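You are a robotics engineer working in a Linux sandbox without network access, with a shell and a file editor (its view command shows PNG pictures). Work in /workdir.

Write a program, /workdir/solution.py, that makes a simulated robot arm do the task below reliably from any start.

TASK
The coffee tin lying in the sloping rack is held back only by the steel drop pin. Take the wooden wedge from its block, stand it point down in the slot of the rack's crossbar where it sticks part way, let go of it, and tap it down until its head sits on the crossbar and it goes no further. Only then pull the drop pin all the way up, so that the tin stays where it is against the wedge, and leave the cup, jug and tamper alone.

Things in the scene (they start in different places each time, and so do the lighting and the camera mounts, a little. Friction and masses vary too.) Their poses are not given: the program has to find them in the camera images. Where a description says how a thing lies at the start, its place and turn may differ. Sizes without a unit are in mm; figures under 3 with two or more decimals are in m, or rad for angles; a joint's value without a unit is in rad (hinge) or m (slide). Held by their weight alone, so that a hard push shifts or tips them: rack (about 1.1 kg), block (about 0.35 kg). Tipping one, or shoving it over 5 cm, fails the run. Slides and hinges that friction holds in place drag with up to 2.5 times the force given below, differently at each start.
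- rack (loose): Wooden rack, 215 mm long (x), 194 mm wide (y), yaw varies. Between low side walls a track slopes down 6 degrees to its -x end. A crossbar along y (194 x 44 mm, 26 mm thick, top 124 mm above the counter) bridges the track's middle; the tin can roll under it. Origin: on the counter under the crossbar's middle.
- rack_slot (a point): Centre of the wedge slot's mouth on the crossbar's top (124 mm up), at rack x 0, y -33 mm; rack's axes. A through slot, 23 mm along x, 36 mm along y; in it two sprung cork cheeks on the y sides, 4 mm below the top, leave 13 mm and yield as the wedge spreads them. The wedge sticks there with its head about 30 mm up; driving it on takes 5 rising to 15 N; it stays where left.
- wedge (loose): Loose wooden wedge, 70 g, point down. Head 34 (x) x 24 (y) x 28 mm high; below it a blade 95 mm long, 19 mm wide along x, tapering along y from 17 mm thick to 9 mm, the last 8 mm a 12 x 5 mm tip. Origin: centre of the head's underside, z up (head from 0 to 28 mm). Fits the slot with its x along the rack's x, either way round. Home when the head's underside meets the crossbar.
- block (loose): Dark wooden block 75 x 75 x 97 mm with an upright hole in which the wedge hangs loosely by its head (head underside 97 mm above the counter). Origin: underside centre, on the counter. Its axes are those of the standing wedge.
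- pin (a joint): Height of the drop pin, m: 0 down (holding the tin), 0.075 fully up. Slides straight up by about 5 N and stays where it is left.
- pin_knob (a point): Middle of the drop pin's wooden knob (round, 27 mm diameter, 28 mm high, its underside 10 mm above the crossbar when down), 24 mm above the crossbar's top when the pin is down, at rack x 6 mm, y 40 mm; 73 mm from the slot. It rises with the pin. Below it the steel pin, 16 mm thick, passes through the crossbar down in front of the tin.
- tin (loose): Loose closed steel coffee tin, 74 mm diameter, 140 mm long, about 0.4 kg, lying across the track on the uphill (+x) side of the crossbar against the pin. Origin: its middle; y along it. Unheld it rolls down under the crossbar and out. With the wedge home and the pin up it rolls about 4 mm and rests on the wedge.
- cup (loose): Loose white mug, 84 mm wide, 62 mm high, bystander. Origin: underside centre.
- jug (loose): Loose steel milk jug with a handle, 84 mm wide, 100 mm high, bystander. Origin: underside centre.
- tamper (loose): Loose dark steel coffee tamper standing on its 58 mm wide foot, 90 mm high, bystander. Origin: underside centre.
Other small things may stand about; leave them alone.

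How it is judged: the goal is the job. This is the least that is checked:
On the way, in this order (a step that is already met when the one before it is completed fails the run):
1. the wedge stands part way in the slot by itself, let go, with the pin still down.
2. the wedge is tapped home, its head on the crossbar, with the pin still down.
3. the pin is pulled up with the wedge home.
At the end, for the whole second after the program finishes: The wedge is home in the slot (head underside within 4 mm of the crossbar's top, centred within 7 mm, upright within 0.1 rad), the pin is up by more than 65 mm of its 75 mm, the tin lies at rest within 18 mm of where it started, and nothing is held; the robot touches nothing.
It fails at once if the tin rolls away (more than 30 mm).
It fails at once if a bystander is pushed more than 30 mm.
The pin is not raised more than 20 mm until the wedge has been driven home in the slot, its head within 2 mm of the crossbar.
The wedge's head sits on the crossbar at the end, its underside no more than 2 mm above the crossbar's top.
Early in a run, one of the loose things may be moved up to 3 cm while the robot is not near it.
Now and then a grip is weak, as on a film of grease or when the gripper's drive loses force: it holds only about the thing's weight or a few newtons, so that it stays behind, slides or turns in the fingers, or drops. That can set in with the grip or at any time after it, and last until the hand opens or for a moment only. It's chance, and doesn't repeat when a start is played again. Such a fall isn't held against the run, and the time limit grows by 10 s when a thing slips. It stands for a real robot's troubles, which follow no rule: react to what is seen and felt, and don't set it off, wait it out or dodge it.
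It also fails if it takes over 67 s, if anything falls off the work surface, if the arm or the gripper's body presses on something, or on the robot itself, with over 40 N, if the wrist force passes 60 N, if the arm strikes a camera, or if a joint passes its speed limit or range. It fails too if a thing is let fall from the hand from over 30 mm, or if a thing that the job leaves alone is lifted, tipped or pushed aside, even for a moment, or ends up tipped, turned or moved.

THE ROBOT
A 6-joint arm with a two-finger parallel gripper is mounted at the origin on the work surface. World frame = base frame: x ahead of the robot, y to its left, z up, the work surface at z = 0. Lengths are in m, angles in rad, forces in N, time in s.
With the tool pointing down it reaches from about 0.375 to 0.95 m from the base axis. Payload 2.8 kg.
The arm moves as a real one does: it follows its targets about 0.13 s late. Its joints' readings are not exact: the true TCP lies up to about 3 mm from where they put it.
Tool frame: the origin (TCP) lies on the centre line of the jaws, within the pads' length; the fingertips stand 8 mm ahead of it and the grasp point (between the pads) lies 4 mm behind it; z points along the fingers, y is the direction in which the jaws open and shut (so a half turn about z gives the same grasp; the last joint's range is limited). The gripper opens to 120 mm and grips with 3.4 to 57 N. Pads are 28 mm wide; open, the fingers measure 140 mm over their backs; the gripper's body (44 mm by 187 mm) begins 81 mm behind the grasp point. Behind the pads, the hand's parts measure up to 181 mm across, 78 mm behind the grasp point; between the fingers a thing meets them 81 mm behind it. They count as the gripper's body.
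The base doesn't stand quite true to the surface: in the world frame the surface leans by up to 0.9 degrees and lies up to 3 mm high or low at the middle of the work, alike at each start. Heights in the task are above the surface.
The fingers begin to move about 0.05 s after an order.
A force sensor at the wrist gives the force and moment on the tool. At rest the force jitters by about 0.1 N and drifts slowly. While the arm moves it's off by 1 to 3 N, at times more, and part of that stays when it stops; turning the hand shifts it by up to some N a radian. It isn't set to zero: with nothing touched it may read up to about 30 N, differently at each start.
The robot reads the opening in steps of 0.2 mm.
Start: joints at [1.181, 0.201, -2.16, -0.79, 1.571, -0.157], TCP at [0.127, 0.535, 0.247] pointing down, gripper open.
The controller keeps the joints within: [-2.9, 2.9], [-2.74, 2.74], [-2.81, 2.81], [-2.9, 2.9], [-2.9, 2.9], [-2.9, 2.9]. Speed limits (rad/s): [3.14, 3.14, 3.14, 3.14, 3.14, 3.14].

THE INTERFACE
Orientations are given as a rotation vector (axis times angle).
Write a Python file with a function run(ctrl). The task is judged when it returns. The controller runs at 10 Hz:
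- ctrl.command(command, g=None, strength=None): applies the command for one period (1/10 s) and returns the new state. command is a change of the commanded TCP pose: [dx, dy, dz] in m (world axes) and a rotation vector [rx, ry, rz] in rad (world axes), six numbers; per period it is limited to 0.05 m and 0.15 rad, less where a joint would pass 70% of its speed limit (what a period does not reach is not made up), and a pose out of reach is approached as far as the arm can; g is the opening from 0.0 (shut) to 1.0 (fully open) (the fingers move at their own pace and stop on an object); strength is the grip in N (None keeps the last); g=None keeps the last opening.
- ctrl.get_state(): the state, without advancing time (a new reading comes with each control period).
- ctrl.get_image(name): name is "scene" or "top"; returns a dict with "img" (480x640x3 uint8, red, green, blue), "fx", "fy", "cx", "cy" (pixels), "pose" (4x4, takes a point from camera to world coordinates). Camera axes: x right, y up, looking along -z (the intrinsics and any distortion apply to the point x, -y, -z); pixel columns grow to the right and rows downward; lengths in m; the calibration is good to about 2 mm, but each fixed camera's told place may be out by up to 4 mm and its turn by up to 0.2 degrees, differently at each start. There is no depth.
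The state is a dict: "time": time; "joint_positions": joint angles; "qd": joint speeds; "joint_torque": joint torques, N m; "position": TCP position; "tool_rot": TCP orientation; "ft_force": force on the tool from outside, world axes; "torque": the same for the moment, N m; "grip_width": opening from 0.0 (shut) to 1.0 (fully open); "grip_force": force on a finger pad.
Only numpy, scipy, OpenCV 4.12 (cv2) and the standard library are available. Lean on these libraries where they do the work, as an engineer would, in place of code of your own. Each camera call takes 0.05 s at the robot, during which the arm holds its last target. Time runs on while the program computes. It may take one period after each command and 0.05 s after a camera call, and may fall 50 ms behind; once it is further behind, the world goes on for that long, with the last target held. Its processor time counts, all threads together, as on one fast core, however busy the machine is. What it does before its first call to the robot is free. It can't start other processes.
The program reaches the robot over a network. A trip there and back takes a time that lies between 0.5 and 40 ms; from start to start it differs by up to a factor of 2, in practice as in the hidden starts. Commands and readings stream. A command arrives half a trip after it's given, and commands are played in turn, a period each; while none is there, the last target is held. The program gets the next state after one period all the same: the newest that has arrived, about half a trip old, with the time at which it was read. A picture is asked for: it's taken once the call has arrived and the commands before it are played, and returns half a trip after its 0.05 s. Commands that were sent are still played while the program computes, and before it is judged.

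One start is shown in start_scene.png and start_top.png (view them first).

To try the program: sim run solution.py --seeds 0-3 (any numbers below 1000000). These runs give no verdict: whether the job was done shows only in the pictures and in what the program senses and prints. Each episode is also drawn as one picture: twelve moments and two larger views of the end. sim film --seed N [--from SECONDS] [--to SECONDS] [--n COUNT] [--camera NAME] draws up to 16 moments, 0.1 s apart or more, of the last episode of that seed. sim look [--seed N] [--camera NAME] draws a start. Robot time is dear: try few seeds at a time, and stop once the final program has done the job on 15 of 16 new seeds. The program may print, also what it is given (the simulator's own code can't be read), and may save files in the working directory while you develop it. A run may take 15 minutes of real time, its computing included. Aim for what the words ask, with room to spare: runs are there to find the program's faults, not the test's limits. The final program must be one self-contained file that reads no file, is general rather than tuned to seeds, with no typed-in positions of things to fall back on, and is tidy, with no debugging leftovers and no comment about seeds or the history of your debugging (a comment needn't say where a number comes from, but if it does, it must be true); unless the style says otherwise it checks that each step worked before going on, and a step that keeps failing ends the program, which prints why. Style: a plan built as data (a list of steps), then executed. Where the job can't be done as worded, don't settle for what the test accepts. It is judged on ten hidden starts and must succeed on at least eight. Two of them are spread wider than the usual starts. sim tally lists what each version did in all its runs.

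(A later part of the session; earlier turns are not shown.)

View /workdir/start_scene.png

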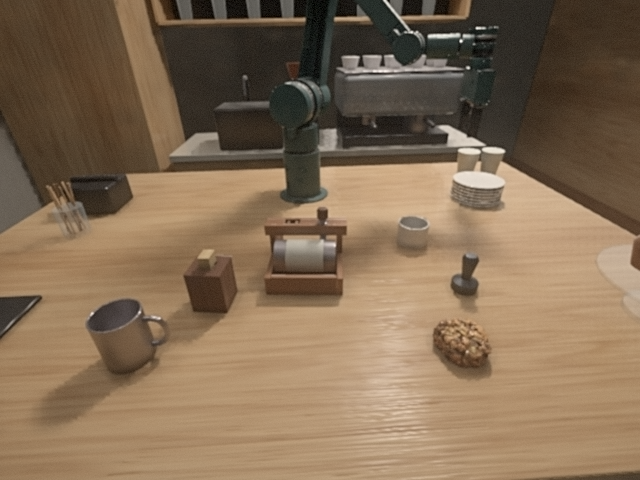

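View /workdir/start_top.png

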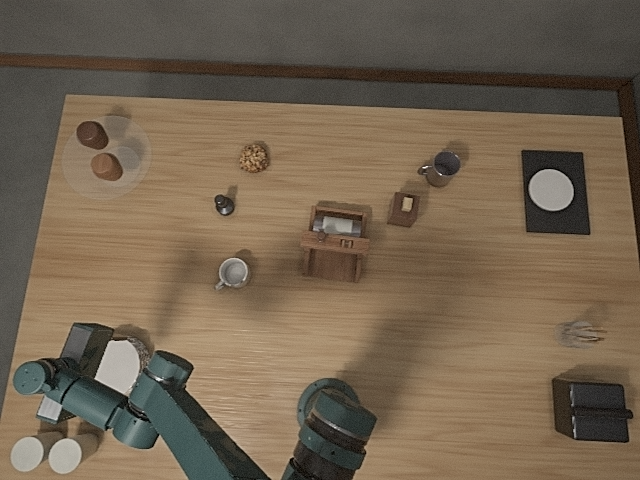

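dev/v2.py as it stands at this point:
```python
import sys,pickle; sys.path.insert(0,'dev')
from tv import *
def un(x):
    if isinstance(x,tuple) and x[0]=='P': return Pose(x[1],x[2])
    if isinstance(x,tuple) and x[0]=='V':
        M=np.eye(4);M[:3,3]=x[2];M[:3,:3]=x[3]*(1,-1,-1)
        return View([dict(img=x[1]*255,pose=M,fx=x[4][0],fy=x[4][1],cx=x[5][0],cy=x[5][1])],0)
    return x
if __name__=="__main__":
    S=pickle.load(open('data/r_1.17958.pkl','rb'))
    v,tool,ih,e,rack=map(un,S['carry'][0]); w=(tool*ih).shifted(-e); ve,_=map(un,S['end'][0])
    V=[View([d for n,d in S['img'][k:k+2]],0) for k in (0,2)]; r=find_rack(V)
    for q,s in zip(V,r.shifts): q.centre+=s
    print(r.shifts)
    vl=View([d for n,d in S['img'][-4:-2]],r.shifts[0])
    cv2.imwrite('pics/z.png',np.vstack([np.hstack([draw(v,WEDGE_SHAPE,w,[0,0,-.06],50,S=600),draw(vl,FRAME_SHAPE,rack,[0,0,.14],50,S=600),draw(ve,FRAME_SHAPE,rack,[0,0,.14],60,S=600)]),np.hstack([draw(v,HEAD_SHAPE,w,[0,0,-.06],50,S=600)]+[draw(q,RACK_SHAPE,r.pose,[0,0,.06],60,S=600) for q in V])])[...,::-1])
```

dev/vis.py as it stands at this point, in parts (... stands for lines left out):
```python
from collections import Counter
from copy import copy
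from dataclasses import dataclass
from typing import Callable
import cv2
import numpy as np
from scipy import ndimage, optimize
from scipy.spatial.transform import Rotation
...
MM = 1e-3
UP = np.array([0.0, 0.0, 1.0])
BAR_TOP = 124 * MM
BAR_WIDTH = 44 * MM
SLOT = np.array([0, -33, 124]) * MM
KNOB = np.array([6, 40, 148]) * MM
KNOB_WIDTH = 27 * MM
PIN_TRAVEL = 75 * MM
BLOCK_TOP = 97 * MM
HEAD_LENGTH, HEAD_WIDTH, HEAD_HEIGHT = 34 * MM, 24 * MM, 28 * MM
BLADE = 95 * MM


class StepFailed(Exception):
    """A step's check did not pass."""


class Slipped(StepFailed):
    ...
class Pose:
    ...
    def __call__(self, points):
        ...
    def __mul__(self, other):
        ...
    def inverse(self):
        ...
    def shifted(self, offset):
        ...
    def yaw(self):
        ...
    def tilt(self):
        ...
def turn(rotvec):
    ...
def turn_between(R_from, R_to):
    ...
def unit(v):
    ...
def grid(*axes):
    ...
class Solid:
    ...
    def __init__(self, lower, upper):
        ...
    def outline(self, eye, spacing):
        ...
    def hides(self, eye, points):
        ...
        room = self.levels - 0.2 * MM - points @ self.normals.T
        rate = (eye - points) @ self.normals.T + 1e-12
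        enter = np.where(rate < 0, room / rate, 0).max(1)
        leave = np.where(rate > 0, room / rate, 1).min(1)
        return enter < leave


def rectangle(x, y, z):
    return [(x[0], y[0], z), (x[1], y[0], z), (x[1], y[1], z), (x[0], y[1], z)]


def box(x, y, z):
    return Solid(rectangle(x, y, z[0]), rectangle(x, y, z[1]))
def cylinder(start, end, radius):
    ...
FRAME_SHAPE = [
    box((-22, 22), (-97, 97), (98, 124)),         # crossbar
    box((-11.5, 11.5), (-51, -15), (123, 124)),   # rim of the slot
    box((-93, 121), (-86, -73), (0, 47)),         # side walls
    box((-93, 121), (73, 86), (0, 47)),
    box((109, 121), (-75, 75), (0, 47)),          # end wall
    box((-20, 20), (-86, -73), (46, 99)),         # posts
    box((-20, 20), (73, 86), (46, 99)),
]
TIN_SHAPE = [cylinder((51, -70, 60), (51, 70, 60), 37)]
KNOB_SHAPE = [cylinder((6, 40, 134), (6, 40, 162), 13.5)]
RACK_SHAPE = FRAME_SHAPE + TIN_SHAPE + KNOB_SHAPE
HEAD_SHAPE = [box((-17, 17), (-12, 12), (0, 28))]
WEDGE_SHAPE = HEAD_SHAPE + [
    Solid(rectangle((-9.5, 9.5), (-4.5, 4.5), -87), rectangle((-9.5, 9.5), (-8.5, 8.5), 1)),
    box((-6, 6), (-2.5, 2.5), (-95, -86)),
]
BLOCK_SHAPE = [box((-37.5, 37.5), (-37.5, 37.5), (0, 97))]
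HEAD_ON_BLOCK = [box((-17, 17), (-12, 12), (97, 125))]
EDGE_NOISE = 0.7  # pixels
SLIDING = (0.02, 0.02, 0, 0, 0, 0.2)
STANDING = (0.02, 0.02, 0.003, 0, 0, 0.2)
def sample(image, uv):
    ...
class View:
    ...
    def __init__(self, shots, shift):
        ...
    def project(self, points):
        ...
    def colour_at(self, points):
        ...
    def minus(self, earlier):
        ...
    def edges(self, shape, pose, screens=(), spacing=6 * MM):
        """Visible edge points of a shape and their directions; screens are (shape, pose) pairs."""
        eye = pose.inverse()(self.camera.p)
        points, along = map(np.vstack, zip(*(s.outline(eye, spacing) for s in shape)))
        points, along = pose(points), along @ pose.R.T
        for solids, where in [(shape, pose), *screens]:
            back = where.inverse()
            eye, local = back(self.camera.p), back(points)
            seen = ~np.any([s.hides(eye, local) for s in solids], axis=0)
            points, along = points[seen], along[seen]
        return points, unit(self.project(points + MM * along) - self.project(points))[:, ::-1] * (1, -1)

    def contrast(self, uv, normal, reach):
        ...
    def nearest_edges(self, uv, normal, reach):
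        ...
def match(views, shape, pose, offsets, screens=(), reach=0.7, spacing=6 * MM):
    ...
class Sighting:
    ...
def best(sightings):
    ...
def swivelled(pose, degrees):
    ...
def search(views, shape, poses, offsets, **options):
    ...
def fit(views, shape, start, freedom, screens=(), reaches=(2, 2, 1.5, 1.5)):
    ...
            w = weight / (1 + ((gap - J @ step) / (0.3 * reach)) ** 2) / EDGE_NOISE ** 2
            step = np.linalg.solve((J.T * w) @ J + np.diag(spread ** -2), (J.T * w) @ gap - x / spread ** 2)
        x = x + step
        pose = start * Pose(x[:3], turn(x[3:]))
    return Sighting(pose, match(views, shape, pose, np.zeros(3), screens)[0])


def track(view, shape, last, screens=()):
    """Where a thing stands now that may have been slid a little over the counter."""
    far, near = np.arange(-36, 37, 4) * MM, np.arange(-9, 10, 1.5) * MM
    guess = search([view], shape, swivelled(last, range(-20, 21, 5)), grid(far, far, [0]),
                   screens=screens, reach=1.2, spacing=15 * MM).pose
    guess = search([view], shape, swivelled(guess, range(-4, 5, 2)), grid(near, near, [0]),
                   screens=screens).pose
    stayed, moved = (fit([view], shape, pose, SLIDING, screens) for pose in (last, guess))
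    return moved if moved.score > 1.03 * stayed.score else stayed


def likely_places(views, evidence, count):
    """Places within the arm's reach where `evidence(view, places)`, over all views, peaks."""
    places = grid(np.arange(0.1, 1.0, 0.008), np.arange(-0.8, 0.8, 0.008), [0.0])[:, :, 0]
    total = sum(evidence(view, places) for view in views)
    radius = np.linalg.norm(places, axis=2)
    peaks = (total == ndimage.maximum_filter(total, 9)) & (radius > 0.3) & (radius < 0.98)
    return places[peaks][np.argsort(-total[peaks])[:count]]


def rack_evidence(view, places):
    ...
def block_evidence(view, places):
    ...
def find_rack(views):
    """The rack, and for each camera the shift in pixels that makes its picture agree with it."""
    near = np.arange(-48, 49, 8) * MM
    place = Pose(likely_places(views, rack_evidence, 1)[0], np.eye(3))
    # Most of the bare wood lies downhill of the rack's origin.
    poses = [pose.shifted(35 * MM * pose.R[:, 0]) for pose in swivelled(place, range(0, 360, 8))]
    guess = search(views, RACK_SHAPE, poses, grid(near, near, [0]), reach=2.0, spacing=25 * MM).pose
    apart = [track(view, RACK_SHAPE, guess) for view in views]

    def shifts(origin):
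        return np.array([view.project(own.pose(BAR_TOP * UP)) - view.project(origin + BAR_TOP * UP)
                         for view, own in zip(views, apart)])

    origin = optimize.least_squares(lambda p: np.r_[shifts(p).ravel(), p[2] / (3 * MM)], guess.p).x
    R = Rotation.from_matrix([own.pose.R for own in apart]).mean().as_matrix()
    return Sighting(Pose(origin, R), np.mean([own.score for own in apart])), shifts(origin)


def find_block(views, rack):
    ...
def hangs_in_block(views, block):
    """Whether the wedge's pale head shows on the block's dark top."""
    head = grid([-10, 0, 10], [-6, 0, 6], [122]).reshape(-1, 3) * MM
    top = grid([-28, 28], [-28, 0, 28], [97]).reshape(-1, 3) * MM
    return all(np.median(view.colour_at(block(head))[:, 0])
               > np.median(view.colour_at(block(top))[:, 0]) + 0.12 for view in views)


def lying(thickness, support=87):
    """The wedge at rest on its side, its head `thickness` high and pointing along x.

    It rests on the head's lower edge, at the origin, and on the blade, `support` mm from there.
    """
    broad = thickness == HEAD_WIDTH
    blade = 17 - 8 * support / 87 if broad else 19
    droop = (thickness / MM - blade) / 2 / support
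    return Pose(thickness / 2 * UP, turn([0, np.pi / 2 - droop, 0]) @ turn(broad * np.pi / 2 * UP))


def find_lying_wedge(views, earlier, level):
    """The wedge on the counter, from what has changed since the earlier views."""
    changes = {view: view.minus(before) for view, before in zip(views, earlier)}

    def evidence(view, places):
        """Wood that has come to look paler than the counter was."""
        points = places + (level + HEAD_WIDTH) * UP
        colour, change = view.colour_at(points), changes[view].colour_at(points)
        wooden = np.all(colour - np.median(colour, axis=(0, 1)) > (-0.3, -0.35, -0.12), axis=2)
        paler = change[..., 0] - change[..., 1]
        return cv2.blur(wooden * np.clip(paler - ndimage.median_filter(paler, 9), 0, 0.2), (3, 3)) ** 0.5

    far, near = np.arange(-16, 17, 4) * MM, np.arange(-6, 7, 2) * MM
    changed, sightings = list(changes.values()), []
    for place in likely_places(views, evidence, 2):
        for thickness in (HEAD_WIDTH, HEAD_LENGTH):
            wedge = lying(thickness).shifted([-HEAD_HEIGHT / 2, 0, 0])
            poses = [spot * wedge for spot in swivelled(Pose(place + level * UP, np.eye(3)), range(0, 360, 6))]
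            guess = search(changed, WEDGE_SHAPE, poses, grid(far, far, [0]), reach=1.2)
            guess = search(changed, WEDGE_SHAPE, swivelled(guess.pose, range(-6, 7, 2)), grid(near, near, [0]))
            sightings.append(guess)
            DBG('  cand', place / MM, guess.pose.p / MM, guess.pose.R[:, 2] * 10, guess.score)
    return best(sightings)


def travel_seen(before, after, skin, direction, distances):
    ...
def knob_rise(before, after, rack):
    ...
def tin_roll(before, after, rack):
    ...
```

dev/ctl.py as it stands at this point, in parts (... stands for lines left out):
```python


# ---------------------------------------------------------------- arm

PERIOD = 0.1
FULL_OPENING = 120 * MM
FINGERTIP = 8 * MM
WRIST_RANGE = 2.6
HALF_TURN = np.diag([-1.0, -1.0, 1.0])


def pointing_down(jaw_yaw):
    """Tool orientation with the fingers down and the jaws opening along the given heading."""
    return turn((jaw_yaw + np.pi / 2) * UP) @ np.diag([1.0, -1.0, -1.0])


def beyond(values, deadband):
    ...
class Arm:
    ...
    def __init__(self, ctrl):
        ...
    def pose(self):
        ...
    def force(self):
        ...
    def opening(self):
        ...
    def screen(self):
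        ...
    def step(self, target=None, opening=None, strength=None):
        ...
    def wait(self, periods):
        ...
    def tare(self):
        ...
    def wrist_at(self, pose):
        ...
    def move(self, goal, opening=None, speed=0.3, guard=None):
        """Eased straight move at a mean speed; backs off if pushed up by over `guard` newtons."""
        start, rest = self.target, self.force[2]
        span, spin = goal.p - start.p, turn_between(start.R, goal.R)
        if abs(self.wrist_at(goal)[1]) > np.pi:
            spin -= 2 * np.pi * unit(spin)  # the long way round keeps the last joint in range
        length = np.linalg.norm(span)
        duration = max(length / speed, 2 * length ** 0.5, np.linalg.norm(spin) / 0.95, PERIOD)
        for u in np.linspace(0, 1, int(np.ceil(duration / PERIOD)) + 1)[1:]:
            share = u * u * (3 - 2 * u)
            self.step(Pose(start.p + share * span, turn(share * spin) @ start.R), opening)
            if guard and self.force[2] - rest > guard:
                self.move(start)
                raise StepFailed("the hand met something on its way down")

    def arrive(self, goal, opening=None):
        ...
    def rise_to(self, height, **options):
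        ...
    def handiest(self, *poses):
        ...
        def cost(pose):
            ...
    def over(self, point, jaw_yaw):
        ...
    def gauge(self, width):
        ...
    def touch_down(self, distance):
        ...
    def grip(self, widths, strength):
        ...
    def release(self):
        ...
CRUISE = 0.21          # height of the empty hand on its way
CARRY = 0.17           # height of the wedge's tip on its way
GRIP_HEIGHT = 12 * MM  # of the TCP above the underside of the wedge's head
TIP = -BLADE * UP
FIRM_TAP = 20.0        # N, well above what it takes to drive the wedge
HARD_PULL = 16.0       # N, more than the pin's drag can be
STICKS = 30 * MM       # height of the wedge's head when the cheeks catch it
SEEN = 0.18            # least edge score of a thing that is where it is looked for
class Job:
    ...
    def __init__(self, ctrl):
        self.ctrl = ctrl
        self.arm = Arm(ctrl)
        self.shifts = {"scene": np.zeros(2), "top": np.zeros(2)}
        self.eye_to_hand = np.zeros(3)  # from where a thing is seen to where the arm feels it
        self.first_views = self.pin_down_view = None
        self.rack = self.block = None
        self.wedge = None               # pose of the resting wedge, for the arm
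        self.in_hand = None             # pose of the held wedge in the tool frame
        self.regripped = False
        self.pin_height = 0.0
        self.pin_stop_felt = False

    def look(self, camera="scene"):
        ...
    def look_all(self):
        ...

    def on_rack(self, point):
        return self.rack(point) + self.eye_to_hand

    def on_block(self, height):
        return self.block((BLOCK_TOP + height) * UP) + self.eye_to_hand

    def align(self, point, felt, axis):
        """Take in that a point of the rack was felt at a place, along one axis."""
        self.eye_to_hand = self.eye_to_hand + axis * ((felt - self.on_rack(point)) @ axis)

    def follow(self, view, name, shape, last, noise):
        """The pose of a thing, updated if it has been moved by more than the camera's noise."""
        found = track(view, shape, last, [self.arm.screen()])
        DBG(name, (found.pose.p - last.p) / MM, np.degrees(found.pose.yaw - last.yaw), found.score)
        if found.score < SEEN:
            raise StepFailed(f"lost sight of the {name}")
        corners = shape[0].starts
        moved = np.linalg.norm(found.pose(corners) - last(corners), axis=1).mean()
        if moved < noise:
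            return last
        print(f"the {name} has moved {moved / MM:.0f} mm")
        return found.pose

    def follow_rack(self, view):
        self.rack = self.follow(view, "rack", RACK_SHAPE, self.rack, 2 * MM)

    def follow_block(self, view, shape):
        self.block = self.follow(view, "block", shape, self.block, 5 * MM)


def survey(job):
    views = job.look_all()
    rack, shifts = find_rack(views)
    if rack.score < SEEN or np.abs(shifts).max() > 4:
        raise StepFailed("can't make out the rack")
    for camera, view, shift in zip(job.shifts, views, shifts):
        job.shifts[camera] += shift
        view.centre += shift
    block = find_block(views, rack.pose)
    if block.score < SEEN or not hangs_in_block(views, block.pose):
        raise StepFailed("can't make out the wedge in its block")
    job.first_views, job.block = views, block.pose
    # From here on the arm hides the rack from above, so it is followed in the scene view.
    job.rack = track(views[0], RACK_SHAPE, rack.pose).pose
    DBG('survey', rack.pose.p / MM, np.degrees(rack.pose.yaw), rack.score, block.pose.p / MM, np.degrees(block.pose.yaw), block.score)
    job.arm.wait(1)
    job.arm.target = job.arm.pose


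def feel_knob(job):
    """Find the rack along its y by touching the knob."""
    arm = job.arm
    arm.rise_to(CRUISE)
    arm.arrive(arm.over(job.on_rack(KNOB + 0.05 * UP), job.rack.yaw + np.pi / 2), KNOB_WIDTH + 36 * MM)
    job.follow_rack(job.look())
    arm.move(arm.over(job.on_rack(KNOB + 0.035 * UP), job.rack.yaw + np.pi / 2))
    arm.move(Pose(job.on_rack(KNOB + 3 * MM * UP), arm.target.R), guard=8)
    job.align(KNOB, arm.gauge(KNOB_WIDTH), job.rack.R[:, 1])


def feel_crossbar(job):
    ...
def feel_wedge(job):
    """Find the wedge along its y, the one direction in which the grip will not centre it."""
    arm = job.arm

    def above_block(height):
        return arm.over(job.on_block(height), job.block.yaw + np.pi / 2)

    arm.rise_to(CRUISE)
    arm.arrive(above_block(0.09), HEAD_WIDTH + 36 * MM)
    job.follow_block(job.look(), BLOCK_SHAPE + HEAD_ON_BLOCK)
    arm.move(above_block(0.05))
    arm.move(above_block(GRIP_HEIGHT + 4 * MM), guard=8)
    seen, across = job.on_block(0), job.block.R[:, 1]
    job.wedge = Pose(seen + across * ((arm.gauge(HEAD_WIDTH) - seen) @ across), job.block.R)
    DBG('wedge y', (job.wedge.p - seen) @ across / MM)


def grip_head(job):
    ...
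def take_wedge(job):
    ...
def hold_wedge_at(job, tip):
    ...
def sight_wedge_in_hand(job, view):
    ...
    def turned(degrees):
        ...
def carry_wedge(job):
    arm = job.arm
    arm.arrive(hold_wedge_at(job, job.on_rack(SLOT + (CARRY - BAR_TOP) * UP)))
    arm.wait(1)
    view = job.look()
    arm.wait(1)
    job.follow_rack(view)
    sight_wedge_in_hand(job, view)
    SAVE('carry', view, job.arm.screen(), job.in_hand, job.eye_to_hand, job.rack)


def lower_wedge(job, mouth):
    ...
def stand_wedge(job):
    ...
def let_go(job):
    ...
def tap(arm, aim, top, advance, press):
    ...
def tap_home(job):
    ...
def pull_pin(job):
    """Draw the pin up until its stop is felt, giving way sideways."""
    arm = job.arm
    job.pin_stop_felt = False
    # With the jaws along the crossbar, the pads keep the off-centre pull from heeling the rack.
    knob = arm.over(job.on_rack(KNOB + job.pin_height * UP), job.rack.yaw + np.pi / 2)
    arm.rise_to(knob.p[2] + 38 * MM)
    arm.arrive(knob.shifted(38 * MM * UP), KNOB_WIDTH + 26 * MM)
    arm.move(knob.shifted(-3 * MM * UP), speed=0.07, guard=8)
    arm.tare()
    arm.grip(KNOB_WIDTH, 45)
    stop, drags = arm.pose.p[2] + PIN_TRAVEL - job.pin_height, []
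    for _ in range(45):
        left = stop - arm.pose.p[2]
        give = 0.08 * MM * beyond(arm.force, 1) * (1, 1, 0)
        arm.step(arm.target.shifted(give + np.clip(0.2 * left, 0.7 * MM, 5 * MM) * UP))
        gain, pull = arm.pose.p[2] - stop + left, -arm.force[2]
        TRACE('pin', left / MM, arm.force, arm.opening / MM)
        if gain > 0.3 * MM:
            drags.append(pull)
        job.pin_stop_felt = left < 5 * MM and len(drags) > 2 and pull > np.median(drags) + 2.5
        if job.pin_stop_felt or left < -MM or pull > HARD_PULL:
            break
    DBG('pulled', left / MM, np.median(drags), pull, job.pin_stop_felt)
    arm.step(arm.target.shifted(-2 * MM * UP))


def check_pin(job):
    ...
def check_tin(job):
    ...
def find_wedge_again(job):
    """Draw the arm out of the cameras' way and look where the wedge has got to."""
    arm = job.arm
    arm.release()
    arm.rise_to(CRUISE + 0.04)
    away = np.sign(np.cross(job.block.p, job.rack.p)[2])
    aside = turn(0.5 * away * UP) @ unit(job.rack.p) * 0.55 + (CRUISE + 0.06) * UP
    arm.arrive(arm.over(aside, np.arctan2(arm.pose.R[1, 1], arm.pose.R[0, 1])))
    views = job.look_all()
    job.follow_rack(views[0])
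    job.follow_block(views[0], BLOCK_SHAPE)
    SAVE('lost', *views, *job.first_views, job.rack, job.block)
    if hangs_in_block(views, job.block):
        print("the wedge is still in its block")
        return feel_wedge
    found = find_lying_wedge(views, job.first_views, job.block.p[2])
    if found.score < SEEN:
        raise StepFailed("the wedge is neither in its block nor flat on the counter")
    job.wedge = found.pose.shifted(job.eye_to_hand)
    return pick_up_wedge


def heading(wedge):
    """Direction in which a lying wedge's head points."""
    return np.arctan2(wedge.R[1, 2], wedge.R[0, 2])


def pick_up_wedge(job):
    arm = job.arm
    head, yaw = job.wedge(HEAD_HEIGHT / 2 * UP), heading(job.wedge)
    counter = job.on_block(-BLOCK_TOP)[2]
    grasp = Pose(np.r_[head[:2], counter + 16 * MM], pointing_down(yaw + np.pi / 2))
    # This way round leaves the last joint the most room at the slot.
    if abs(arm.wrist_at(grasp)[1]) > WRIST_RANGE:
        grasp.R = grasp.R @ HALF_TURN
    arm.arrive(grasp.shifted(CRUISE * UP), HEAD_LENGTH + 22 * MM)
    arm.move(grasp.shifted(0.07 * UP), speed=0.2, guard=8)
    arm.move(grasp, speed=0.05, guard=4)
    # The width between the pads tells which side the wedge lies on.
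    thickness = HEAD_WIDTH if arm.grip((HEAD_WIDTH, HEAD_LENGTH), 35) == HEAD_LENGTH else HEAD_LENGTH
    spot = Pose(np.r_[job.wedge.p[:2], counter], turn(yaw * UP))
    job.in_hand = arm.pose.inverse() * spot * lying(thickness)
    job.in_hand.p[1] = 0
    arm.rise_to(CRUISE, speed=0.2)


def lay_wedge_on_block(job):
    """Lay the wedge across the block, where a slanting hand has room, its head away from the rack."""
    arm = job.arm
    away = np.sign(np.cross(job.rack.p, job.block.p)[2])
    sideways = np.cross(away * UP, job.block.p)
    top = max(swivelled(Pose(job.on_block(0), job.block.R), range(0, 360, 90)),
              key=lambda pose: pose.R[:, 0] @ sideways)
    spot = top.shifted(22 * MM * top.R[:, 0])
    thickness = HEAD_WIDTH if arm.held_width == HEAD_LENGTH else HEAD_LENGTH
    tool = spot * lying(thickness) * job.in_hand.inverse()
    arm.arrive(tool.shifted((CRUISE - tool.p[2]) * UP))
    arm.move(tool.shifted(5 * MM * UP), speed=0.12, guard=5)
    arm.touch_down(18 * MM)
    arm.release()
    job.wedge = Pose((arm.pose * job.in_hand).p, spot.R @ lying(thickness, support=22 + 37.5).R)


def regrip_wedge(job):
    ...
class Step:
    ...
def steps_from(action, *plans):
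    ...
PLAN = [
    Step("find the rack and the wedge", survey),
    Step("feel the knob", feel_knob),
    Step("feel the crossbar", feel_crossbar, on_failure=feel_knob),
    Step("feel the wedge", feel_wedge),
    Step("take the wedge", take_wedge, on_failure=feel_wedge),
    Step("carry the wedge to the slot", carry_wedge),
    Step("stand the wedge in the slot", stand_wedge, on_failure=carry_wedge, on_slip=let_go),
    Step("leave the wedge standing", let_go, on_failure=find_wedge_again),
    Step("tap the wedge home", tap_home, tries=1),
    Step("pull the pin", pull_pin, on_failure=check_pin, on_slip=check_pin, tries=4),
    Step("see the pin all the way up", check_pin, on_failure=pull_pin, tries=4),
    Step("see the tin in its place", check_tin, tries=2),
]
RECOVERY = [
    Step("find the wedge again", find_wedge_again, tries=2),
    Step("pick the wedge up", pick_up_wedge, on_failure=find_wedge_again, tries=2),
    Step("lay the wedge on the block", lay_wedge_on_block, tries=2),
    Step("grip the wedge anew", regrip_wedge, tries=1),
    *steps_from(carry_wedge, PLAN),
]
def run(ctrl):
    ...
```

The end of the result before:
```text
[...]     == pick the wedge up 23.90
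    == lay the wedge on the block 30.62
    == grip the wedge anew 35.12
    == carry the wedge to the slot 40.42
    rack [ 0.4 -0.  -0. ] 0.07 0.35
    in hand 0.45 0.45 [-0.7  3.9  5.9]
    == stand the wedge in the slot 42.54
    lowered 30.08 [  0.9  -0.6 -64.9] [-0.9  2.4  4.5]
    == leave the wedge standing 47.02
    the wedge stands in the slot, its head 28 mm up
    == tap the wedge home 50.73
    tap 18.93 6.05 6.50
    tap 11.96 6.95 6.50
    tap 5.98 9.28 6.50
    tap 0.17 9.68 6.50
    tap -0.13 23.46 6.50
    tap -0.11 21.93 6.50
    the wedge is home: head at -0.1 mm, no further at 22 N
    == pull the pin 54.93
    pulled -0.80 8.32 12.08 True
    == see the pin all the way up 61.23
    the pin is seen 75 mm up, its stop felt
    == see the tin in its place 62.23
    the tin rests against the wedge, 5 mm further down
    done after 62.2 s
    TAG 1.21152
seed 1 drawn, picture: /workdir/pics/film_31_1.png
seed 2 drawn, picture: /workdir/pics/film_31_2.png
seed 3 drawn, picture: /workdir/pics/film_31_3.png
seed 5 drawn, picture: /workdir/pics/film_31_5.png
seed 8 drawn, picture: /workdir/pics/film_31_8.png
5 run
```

```bash
cd /workdir; cat > dev/v5.py <<'E'
import sys,re; sys.path.insert(0,'dev')
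from v2 import *
import vis; vis.DBG=print
T=[]
for t in ['1.18130','1.18488','1.21152']:
    S=pickle.load(open(f'data/r_{t}.pkl','rb')); pickle.dump(S['lost'],open(f'data/lost_{t}.pkl','wb'))
    a,b,c,d,rack,block=map(un,S['lost'][0])
    w=find_lying_wedge([a,b],[c,d],block.p[2]).pose
    T.append(np.hstack([draw(v,WEDGE_SHAPE,w,[0,0,-.03],60,S=450) for v in (a,b)]+[draw(v,BLOCK_SHAPE,block,[0,0,.05],35,S=450) for v in (a,b)]))
cv2.imwrite('pics/z.png',np.vstack(T)[...,::-1])
E
python3 dev/v5.py >/dev/null; sim film --seed 8 --from 27 --to 51 --n 16
```

View /workdir/pics/z.png

View /workdir/pics/film_31_1.png

```text
picture: /workdir/pics/part_0_8.png
```

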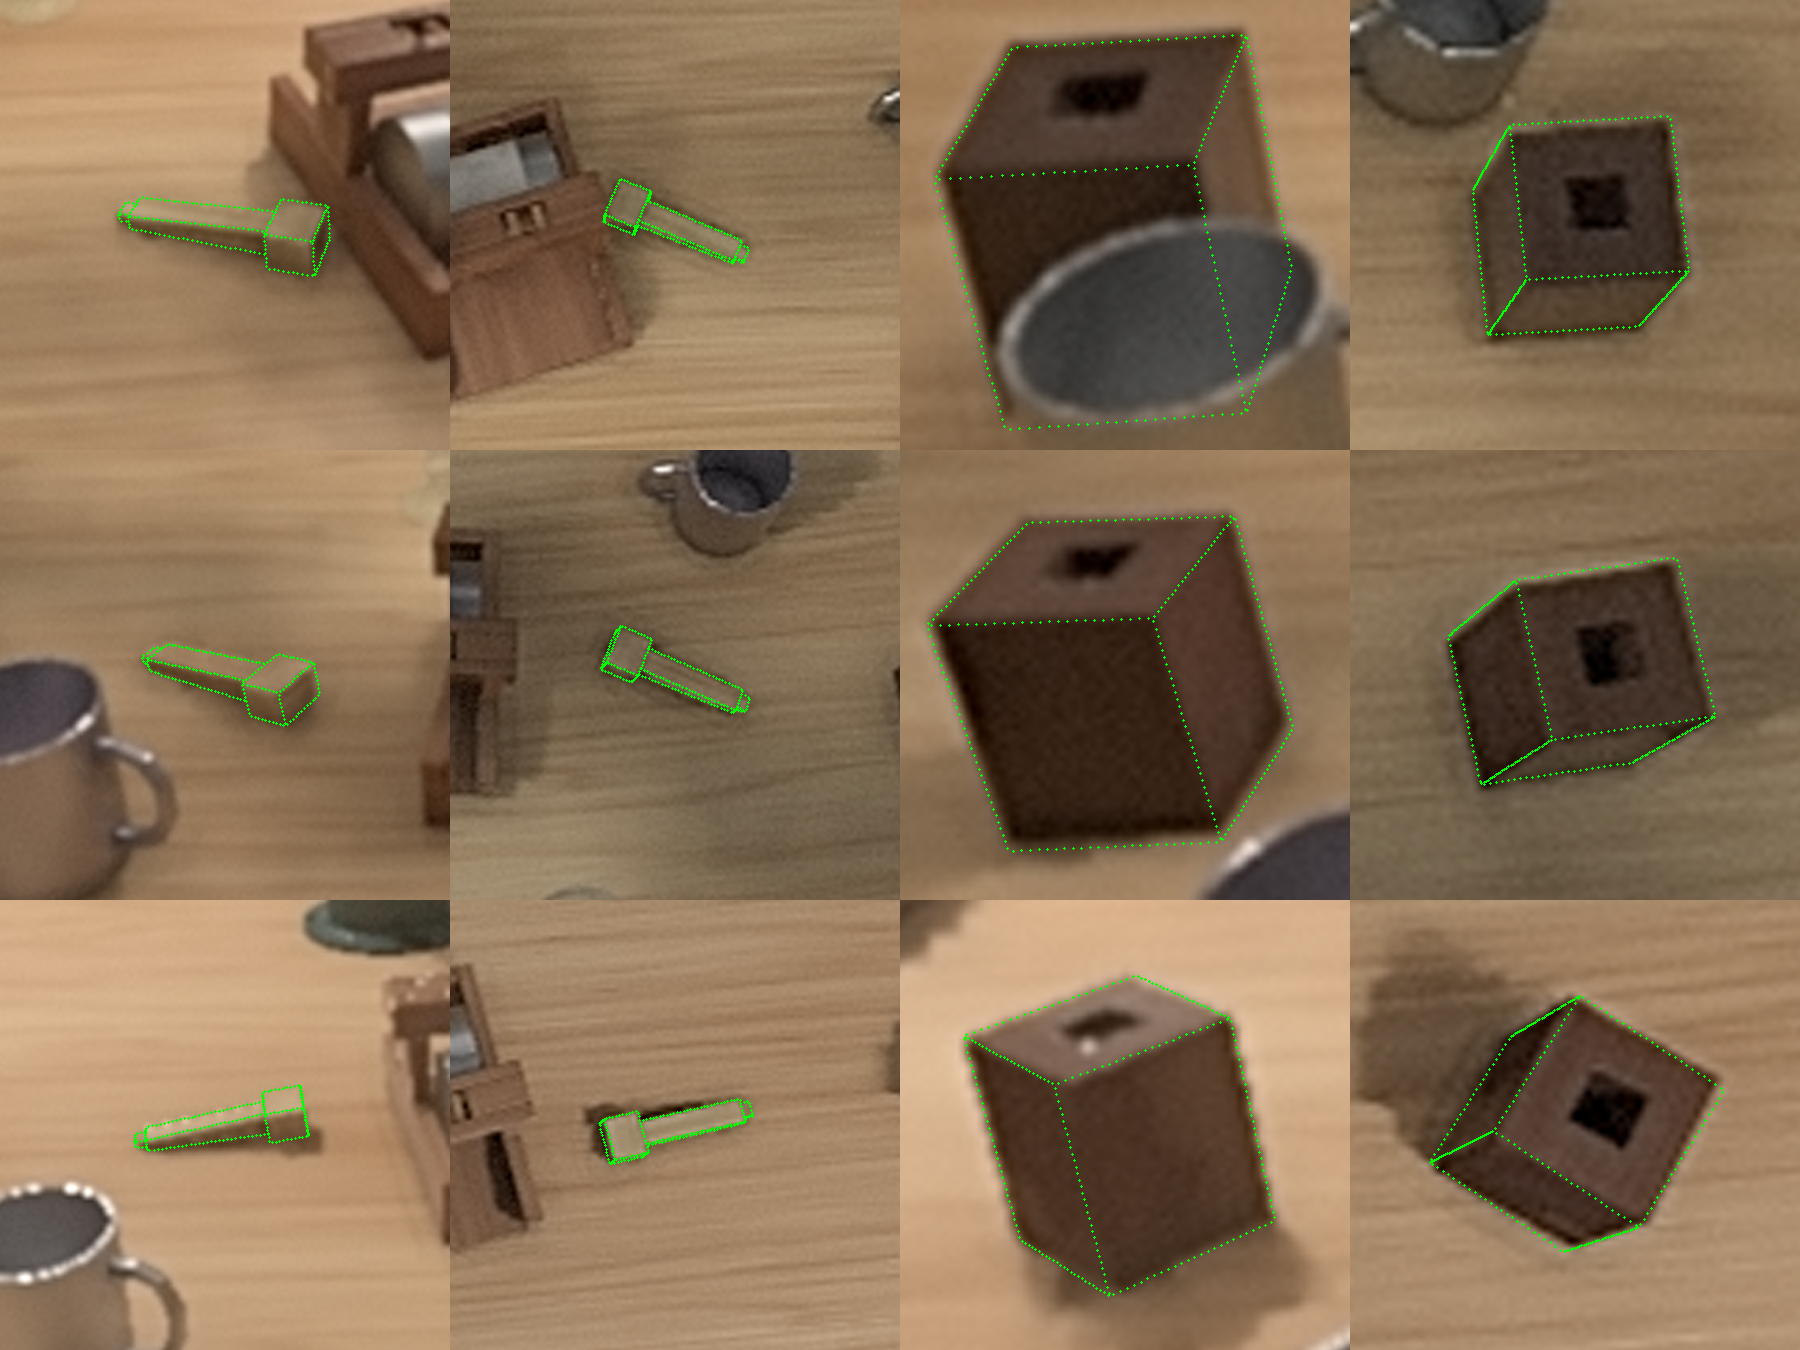

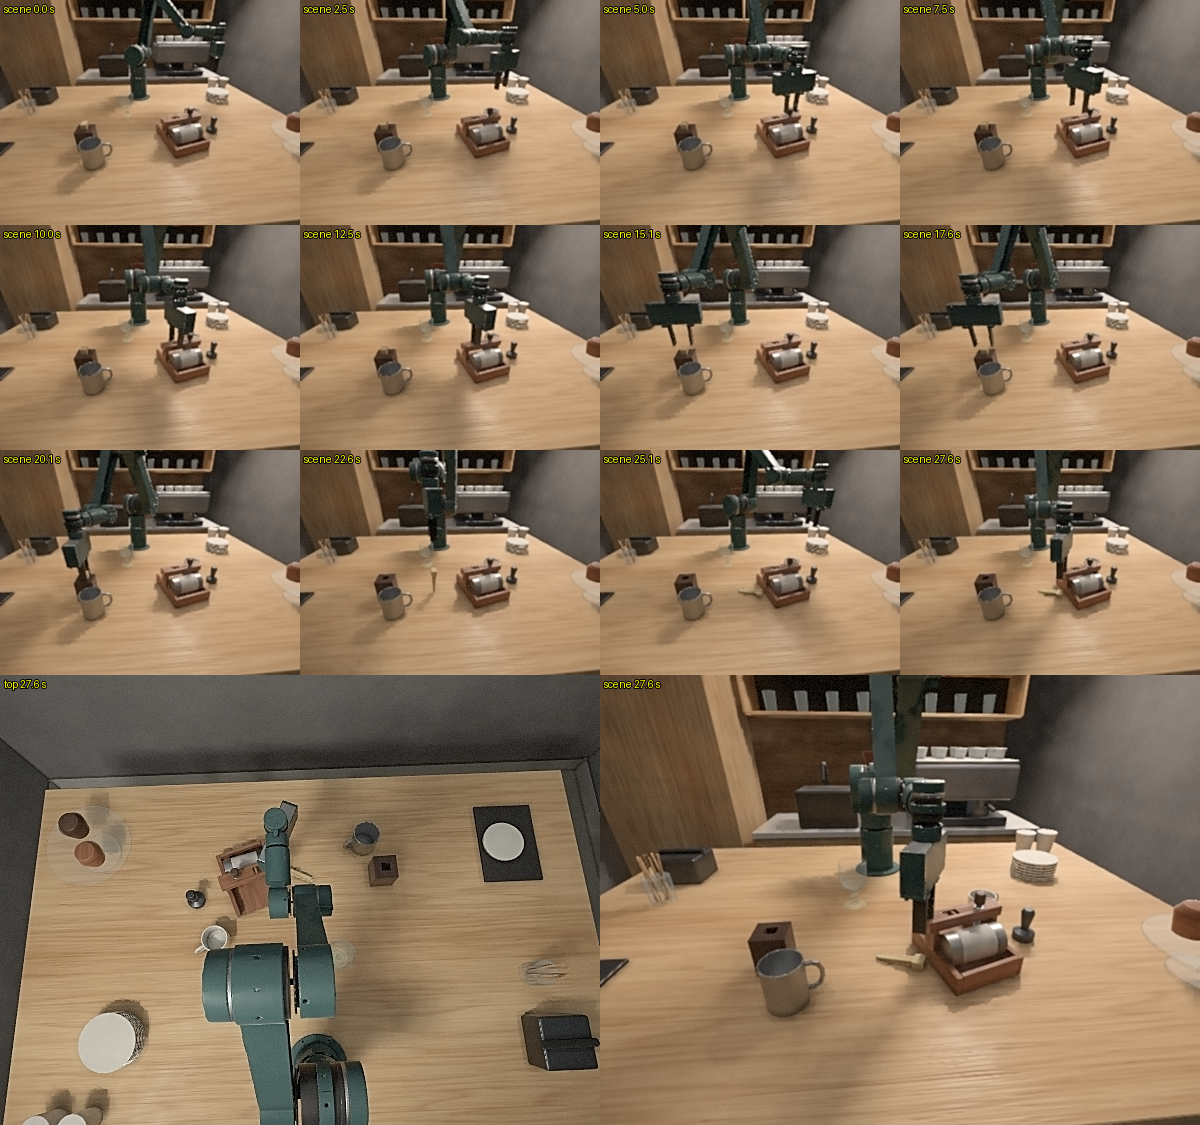

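```bash
cd /workdir; python3 - <<'E'
def rep(a,b,new):
    global s
    i=s.index(a); j=s.index(b,i) if b else len(s); s=s[:i]+new+s[j:]
s=open('dev/vis.py').read()
i=s.index('def track('); j=s.index('def likely_places')
s=s[:i]+s[i:j].replace('def track(view,','def track(views,').replace('[view]','views')+s[j:]
s=s.replace("track(view, RACK_SHAPE, guess)","track([view], RACK_SHAPE, guess)")
rep("        for solids, where in [(shape, pose)","        return points, unit",'''        seen = ~hidden([(shape, pose), *screens], self.camera.p, points)
        points, along = points[seen], along[seen]
''')
s=s.replace("def rectangle(",'''def hidden(things, eye, points):
    """Which points are hidden from the eye by any of some (shape, pose) pairs."""
    return np.any([solid.hides(pose.inverse()(eye), pose.inverse()(points))
                   for shape, pose in things for solid in shape], axis=0)


def open_above(things, points):
    """Whether none of the points lies in or under any of the things."""
    return not hidden(things, 100 * UP, points).any()


def rectangle(''')
s=s.replace("def find_lying_wedge(views, earlier, level):","def find_lying_wedge(views, earlier, level, things):").replace("The wedge on the counter, from what has changed since the earlier views.","The wedge on the counter beside the known things, from what has changed since earlier views.")
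s=s.replace("changed, sightings = list(changes.values()), []","spine = np.outer(np.linspace(-BLADE + 0.02, 0, 6), UP)\n    changed, sightings = list(changes.values()), [Sighting(None, 0.0)]").replace("evidence, 2):","evidence, 3):")
s=s.replace("            sightings.append(guess)","            if open_above(things, guess.pose(spine)):\n                sightings.append(guess)")
open('dev/vis.py','w').write(s)
s=open('dev/ctl.py').read()
s=s.replace("def follow(self, view,","def follow(self, views,").replace("track(view, shape, last","track(views, shape, last").replace("(self, view):\n        self.rack = self.follow(view,","(self, views):\n        self.rack = self.follow(views,").replace("(self, view, shape):\n        self.block = self.follow(view,","(self, views, shape):\n        self.block = self.follow(views,")
s=s.replace("follow_rack(job.look())","follow_rack([job.look()])").replace("follow_block(job.look(),","follow_block([job.look()],").replace("job.follow_rack(view)\n","job.follow_rack([view])\n").replace("follow_rack(views[0])","follow_rack(views[:1])").replace("follow_block(views[0],","follow_block(views,").replace("track(views[0],","track(views[:1],")
s=s.replace("    def align(self",'''    def things(self):
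        return [(RACK_SHAPE, self.rack), (BLOCK_SHAPE, self.block)]

    def align(self''').replace("job.first_views, job.block.p[2])","job.first_views, job.block.p[2], job.things())")
rep('def pick_up_wedge','def lay_wedge','''def clear_grasp(job):
    """A downward grasp of the lying wedge that clears the rack and the block.

    Also returns the width there if the wedge lies on its broad side, and if on its narrow side.
    """
    fingers = grid(np.linspace(-21, 21, 7), np.linspace(-47, 47, 15), [8])
    body = grid(np.linspace(-29, 29, 9), np.linspace(-101, 101, 29), [-74])
    underside = np.vstack([fingers.reshape(-1, 3), body.reshape(-1, 3)]) * MM
    counter = job.on_block(-BLOCK_TOP)[2]
    places = [(14, 16, HEAD_LENGTH, HEAD_WIDTH)]
    places += [(-depth, 13, BLADE_WIDTH, blade_thickness(depth * MM)) for depth in (22, 38, 54, 70)]
    for along, height, *widths in places:
        point = np.r_[job.wedge(along * MM * UP)[:2], counter + height * MM]
        grasp = Pose(point, pointing_down(heading(job.wedge) + np.pi / 2))
        if open_above(job.things(), grasp(underside) - job.eye_to_hand):
            return grasp, widths
    raise StepFailed("the wedge lies too near the rack or the block for the hand")


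def pick_up_wedge(job):
    arm = job.arm
    grasp, widths = clear_grasp(job)
    # As it comes, the grasp leaves the last joint the most room at the slot.
    if abs(arm.wrist_at(grasp)[1]) > WRIST_RANGE:
        grasp.R = grasp.R @ HALF_TURN
    arm.arrive(grasp.shifted(CRUISE * UP), HEAD_LENGTH + 22 * MM)
    arm.move(grasp.shifted(0.11 * UP))
    arm.move(grasp, speed=0.05, guard=4)
    job.lying_thickness = HEAD_WIDTH if arm.grip(widths, 35) == widths[0] else HEAD_LENGTH
    spot = Pose(np.r_[job.wedge.p[:2], job.on_block(-BLOCK_TOP)[2]], turn(heading(job.wedge) * UP))
    job.in_hand = arm.pose.inverse() * spot * lying(job.lying_thickness)
    job.in_hand.p[1] = 0
    arm.rise_to(CRUISE, speed=0.2)


''')
s=s.replace("    thickness = HEAD_WIDTH if arm.held_width == HEAD_LENGTH else HEAD_LENGTH\n","").replace("spot * lying(thickness)","spot * lying(job.lying_thickness)").replace("spot.R @ lying(thickness, support=22 + 37.5).R","spot.R @ lying(job.lying_thickness, support=60 * MM).R")
s=s.replace("        self.regripped = False\n        self.pin_h","        self.lying_thickness = None     # height of the dropped wedge's head as it lies\n        self.regripped = False\n        self.pin_h")
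s=s.replace("left < -MM or","left < -3 * MM or")
s=s.replace('''            self.step(Pose(start.p + share * span, turn(share * spin) @ start.R), opening)
''','''            point = start.p + share * span
            point[:2] *= max(1, nearest / np.linalg.norm(point[:2]))
            self.step(Pose(point, turn(share * spin) @ start.R), opening)
''').replace('''        length = np.linalg.norm(span)
''','''        nearest = min(np.linalg.norm(start.p[:2]), np.linalg.norm(goal.p[:2]), BASE_BERTH)
        length = np.linalg.norm(span)
''').replace("WRIST_RANGE = 2.6\n","WRIST_RANGE = 2.6\nBASE_BERTH = 0.45  # moves bend round the base rather than pass nearer than this\n").replace("Eased straight move","Eased move")
open('dev/ctl.py','w').write(s)
s=open('dev/vis.py').read()
s=s.replace("def lying(thickness, support=87):",'''def blade_thickness(depth):
    return 17 * MM - 8 / 87 * depth


def lying(thickness, support=87 * MM):''').replace("`support` mm from there","`support` from there").replace("    blade = 17 - 8 * support / 87 if broad else 19\n    droop = (thickness / MM - blade) / 2 / support","    droop = (thickness - (blade_thickness(support) if broad else BLADE_WIDTH)) / 2 / support").replace("BLADE = 95 * MM","BLADE, BLADE_WIDTH = 95 * MM, 19 * MM")
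open('dev/vis.py','w').write(s)
E
cat >> dev/inj.py <<'E'
FAULTS.update({'1.19581':('carry',lambda n,s:n==3),'1.18073':('carry',lambda n,s:n==4),'1.17415':('stand',lambda n,s:n==28)})
E
cat dev/vis.py dev/ctl.py dev/dbg.py dev/inj.py > dev/exp.py; sim run dev/exp.py --seeds 1,4,6,7 > dev/log3.txt; grep -v -E '^    (tap |lower \[|pin -?[0-9]|== feel|rack|survey)' dev/log3.txt
```

```text
seed 1: stopped at 67.00 s: out of time (67.0 s, 1.8 s of it while the program computed)
  peaks (forces smoothed over 0.04 s; joint_speed as a share of its limit): {'wrist_N': 22.63, 'joint_speed': 0.67}
  printed:
    == find the rack and the wedge 0.10
    eye_to_hand [0.3 0.9 1.1]
    block [ 0.8 -0.8 -0. ] 1.47 0.38
    wedge y 1.11
    == take the wedge 16.94
    == carry the wedge to the slot 21.74
    INJECT
    at 22.7 s, trying to carry the wedge to the slot: it slipped from the fingers
    == find the wedge again 22.74
    block [-3.5  0.  -0. ] 1.14 0.49
      cand [628.  88.   0.] [626.3  75.2   7.8] [4.1 9.1 0.9] 0.30
      cand [628.  88.   0.] [626.3  75.2  12.8] [4.4 9.  0.9] 0.22
      cand [500. 216.   0.] [486.9 224.3   7.8] [-2.4  9.7  0.9] 0.10
      cand [500. 216.   0.] [486.5 243.9  12.8] [ 1.  -9.9  0.9] 0.10
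      cand [124. 456.   0.] [135.  447.9   7.8] [-5.3  8.4  0.9] 0.26
      cand [124. 456.   0.] [133.  443.9  12.8] [-5.   8.6  0.9] 0.27
    == pick the wedge up 24.44
    == lay the wedge on the block 32.04
    at 37.5 s, trying to lay the wedge on the block: the hand met something on its way down
    == lay the wedge on the block 37.54
    == grip the wedge anew 39.84
    == carry the wedge to the slot 45.04
    in hand 0.48 0.48 [-1.   3.8 -0.1]
    == stand the wedge in the slot 46.96
    lowered 88.22 [ 1.1 -2.2 -6.8] [-1.2  0.4  4.1]
    the wedge met the rim of the slot
    lowered 88.31 [ 0.6 -2.2 -6.7] [-4.9  0.5  8. ]
    the wedge met the rim of the slot
    lowered 29.91 [  0.4   0.  -65.1] [-1.3  0.9  5.2]
    == leave the wedge standing 56.84
    the wedge stands in the slot, its head 27 mm up
    == tap the wedge home 60.67
    the wedge is home: head at -0.2 mm, no further at 21 N
    == pull the pin 66.97
    TAG 1.18130
seed 4: ran (65.18 s, 1.84 s of it while the program computed)
  peaks (forces smoothed over 0.04 s; joint_speed as a share of its limit): {'wrist_N': 20.37, 'joint_speed': 0.58}
  printed:
    == find the rack and the wedge 0.10
    eye_to_hand [ 3.9  3.2 -0.2]
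    block [-1.2 -1.6 -0. ] -0.37 0.44
    wedge y 0.60
    == take the wedge 16.47
    == carry the wedge to the slot 21.17
    INJECT
    at 21.8 s, trying to carry the wedge to the slot: it slipped from the fingers
    == find the wedge again 21.77
    block [-0.9  1.9 -0. ] -0.06 0.45
      cand [ 540. -112.    0.] [ 531.2 -117.7   13. ] [8.8 4.7 0.9] 0.40
      cand [ 540. -112.    0.] [ 531.2 -119.7   18. ] [8.8 4.7 0.9] 0.31
      cand [ 428. -248.    0.] [ 421.4 -219.6   13. ] [-7.4 -6.7  0.9] 0.22
      cand [ 428. -248.    0.] [ 417.4 -217.6   18. ] [-7.4 -6.7  0.9] 0.24
      cand [100. 416.   0.] [107.7 432.8  13. ] [-3.7 -9.2  0.9] 0.28
      cand [100. 416.   0.] [111.7 428.8  18. ] [-3.7 -9.2  0.9] 0.29
    == pick the wedge up 23.47
    == lay the wedge on the block 30.89
    == grip the wedge anew 36.29
    == carry the wedge to the slot 41.49
    in hand 0.30 0.57 [ -4.3 -17.    5. ]
    the wedge sits askew in the fingers
    == stand the wedge in the slot 43.12
    lowered 34.74 [  0.8   0.8 -60.3] [-2.   0.9  4.7]
    == leave the wedge standing 47.41
    the wedge stands in the slot, its head 30 mm up
    == tap the wedge home 51.33
    the wedge is home: head at -0.2 mm, no further at 20 N
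    == pull the pin 56.23
    pulled -0.30 6.35 9.43 True
    == see the pin all the way up 62.53
    the pin is seen 75 mm up, its stop felt
    == see the tin in its place 63.63
    the tin rests against the wedge, 5 mm further down
    done after 63.6 s
    TAG 1.19581
seed 6: ran (66.8 s, 1.88 s of it while the program computed)
  peaks (forces smoothed over 0.04 s; joint_speed as a share of its limit): {'wrist_N': 22.61, 'joint_speed': 0.61}
  printed:
    == find the rack and the wedge 0.10
    eye_to_hand [1.1 2.4 0.3]
    block [ 0.1 -1.3 -0. ] 2.31 0.51
    wedge y -1.06
    == take the wedge 17.19
    == carry the wedge to the slot 21.89
    INJECT
    at 22.6 s, trying to carry the wedge to the slot: it slipped from the fingers
    == find the wedge again 22.59
    block [-2.   0.1 -0. ] 0.68 0.50
      cand [540. -80.   0.] [529.8 -91.3  12.2] [6.1 7.9 0.9] 0.33
      cand [540. -80.   0.] [547.8 -89.3  17.2] [6.1 7.9 0.9] 0.26
      cand [100. 448.   0.] [ 88.3 439.3  12.2] [-3.1 -9.5  0.9] 0.20
      cand [100. 448.   0.] [ 85.7 438.8  17.2] [-3.4 -9.4  0.9] 0.19
      cand [ 476. -296.    0.] [ 441.9 -289.    12.2] [8.8 4.7 0.9] 0.21
      cand [ 476. -296.    0.] [ 442.7 -292.2   17.2] [8.6 5.  0.9] 0.21
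    == pick the wedge up 24.29
    == lay the wedge on the block 31.82
    == grip the wedge anew 37.73
    == carry the wedge to the slot 43.02
    in hand 0.53 0.53 [0. 0. 0.]
    == stand the wedge in the slot 44.75
    lowered 29.99 [  0.6  -0.8 -65. ] [-1.2 -2.4  4. ]
    == leave the wedge standing 49.23
    the wedge stands in the slot, its head 28 mm up
    == tap the wedge home 52.96
    the wedge is home: head at -0.1 mm, no further at 22 N
    == pull the pin 57.86
    pulled -0.61 6.90 11.37 True
    == see the pin all the way up 64.26
    the pin is seen 75 mm up, its stop felt
    == see the tin in its place 65.26
    the tin rests against the wedge, 4 mm further down
    done after 65.3 s
    TAG 1.18073
seed 7: ran (42.15 s, 0.91 s of it while the program computed)
  peaks (forces smoothed over 0.04 s; joint_speed as a share of its limit): {'wrist_N': 32.25, 'joint_speed': 0.48}
  printed:
    == find the rack and the wedge 0.10
    eye_to_hand [ 2.3  1.8 -0.2]
    block [-2.  -0.7 -0. ] 3.61 0.37
    wedge y -0.90
    == take the wedge 17.11
    == carry the wedge to the slot 21.81
    in hand 0.62 0.62 [ 0.3  1.9 -0. ]
    == stand the wedge in the slot 23.43
    INJECT
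    at 26.6 s, trying to stand the wedge in the slot: it slipped from the fingers
    == leave the wedge standing 26.61
    the wedge stands in the slot, its head 24 mm up
    == tap the wedge home 29.82
    the wedge is home: head at -0.2 mm, no further at 24 N
    == pull the pin 33.33
    pulled -0.32 4.70 8.50 True
    == see the pin all the way up 39.52
    the pin is seen 76 mm up, its stop felt
    == see the tin in its place 40.62
    the tin rests against the wedge, 8 mm further down
    done after 40.6 s
    TAG 1.17415
seed 1 drawn, picture: /workdir/pics/film_35_1.png
seed 4 drawn, picture: /workdir/pics/film_35_4.png
seed 6 drawn, picture: /workdir/pics/film_35_6.png
seed 7 drawn, picture: /workdir/pics/film_35_7.png
4 run
```

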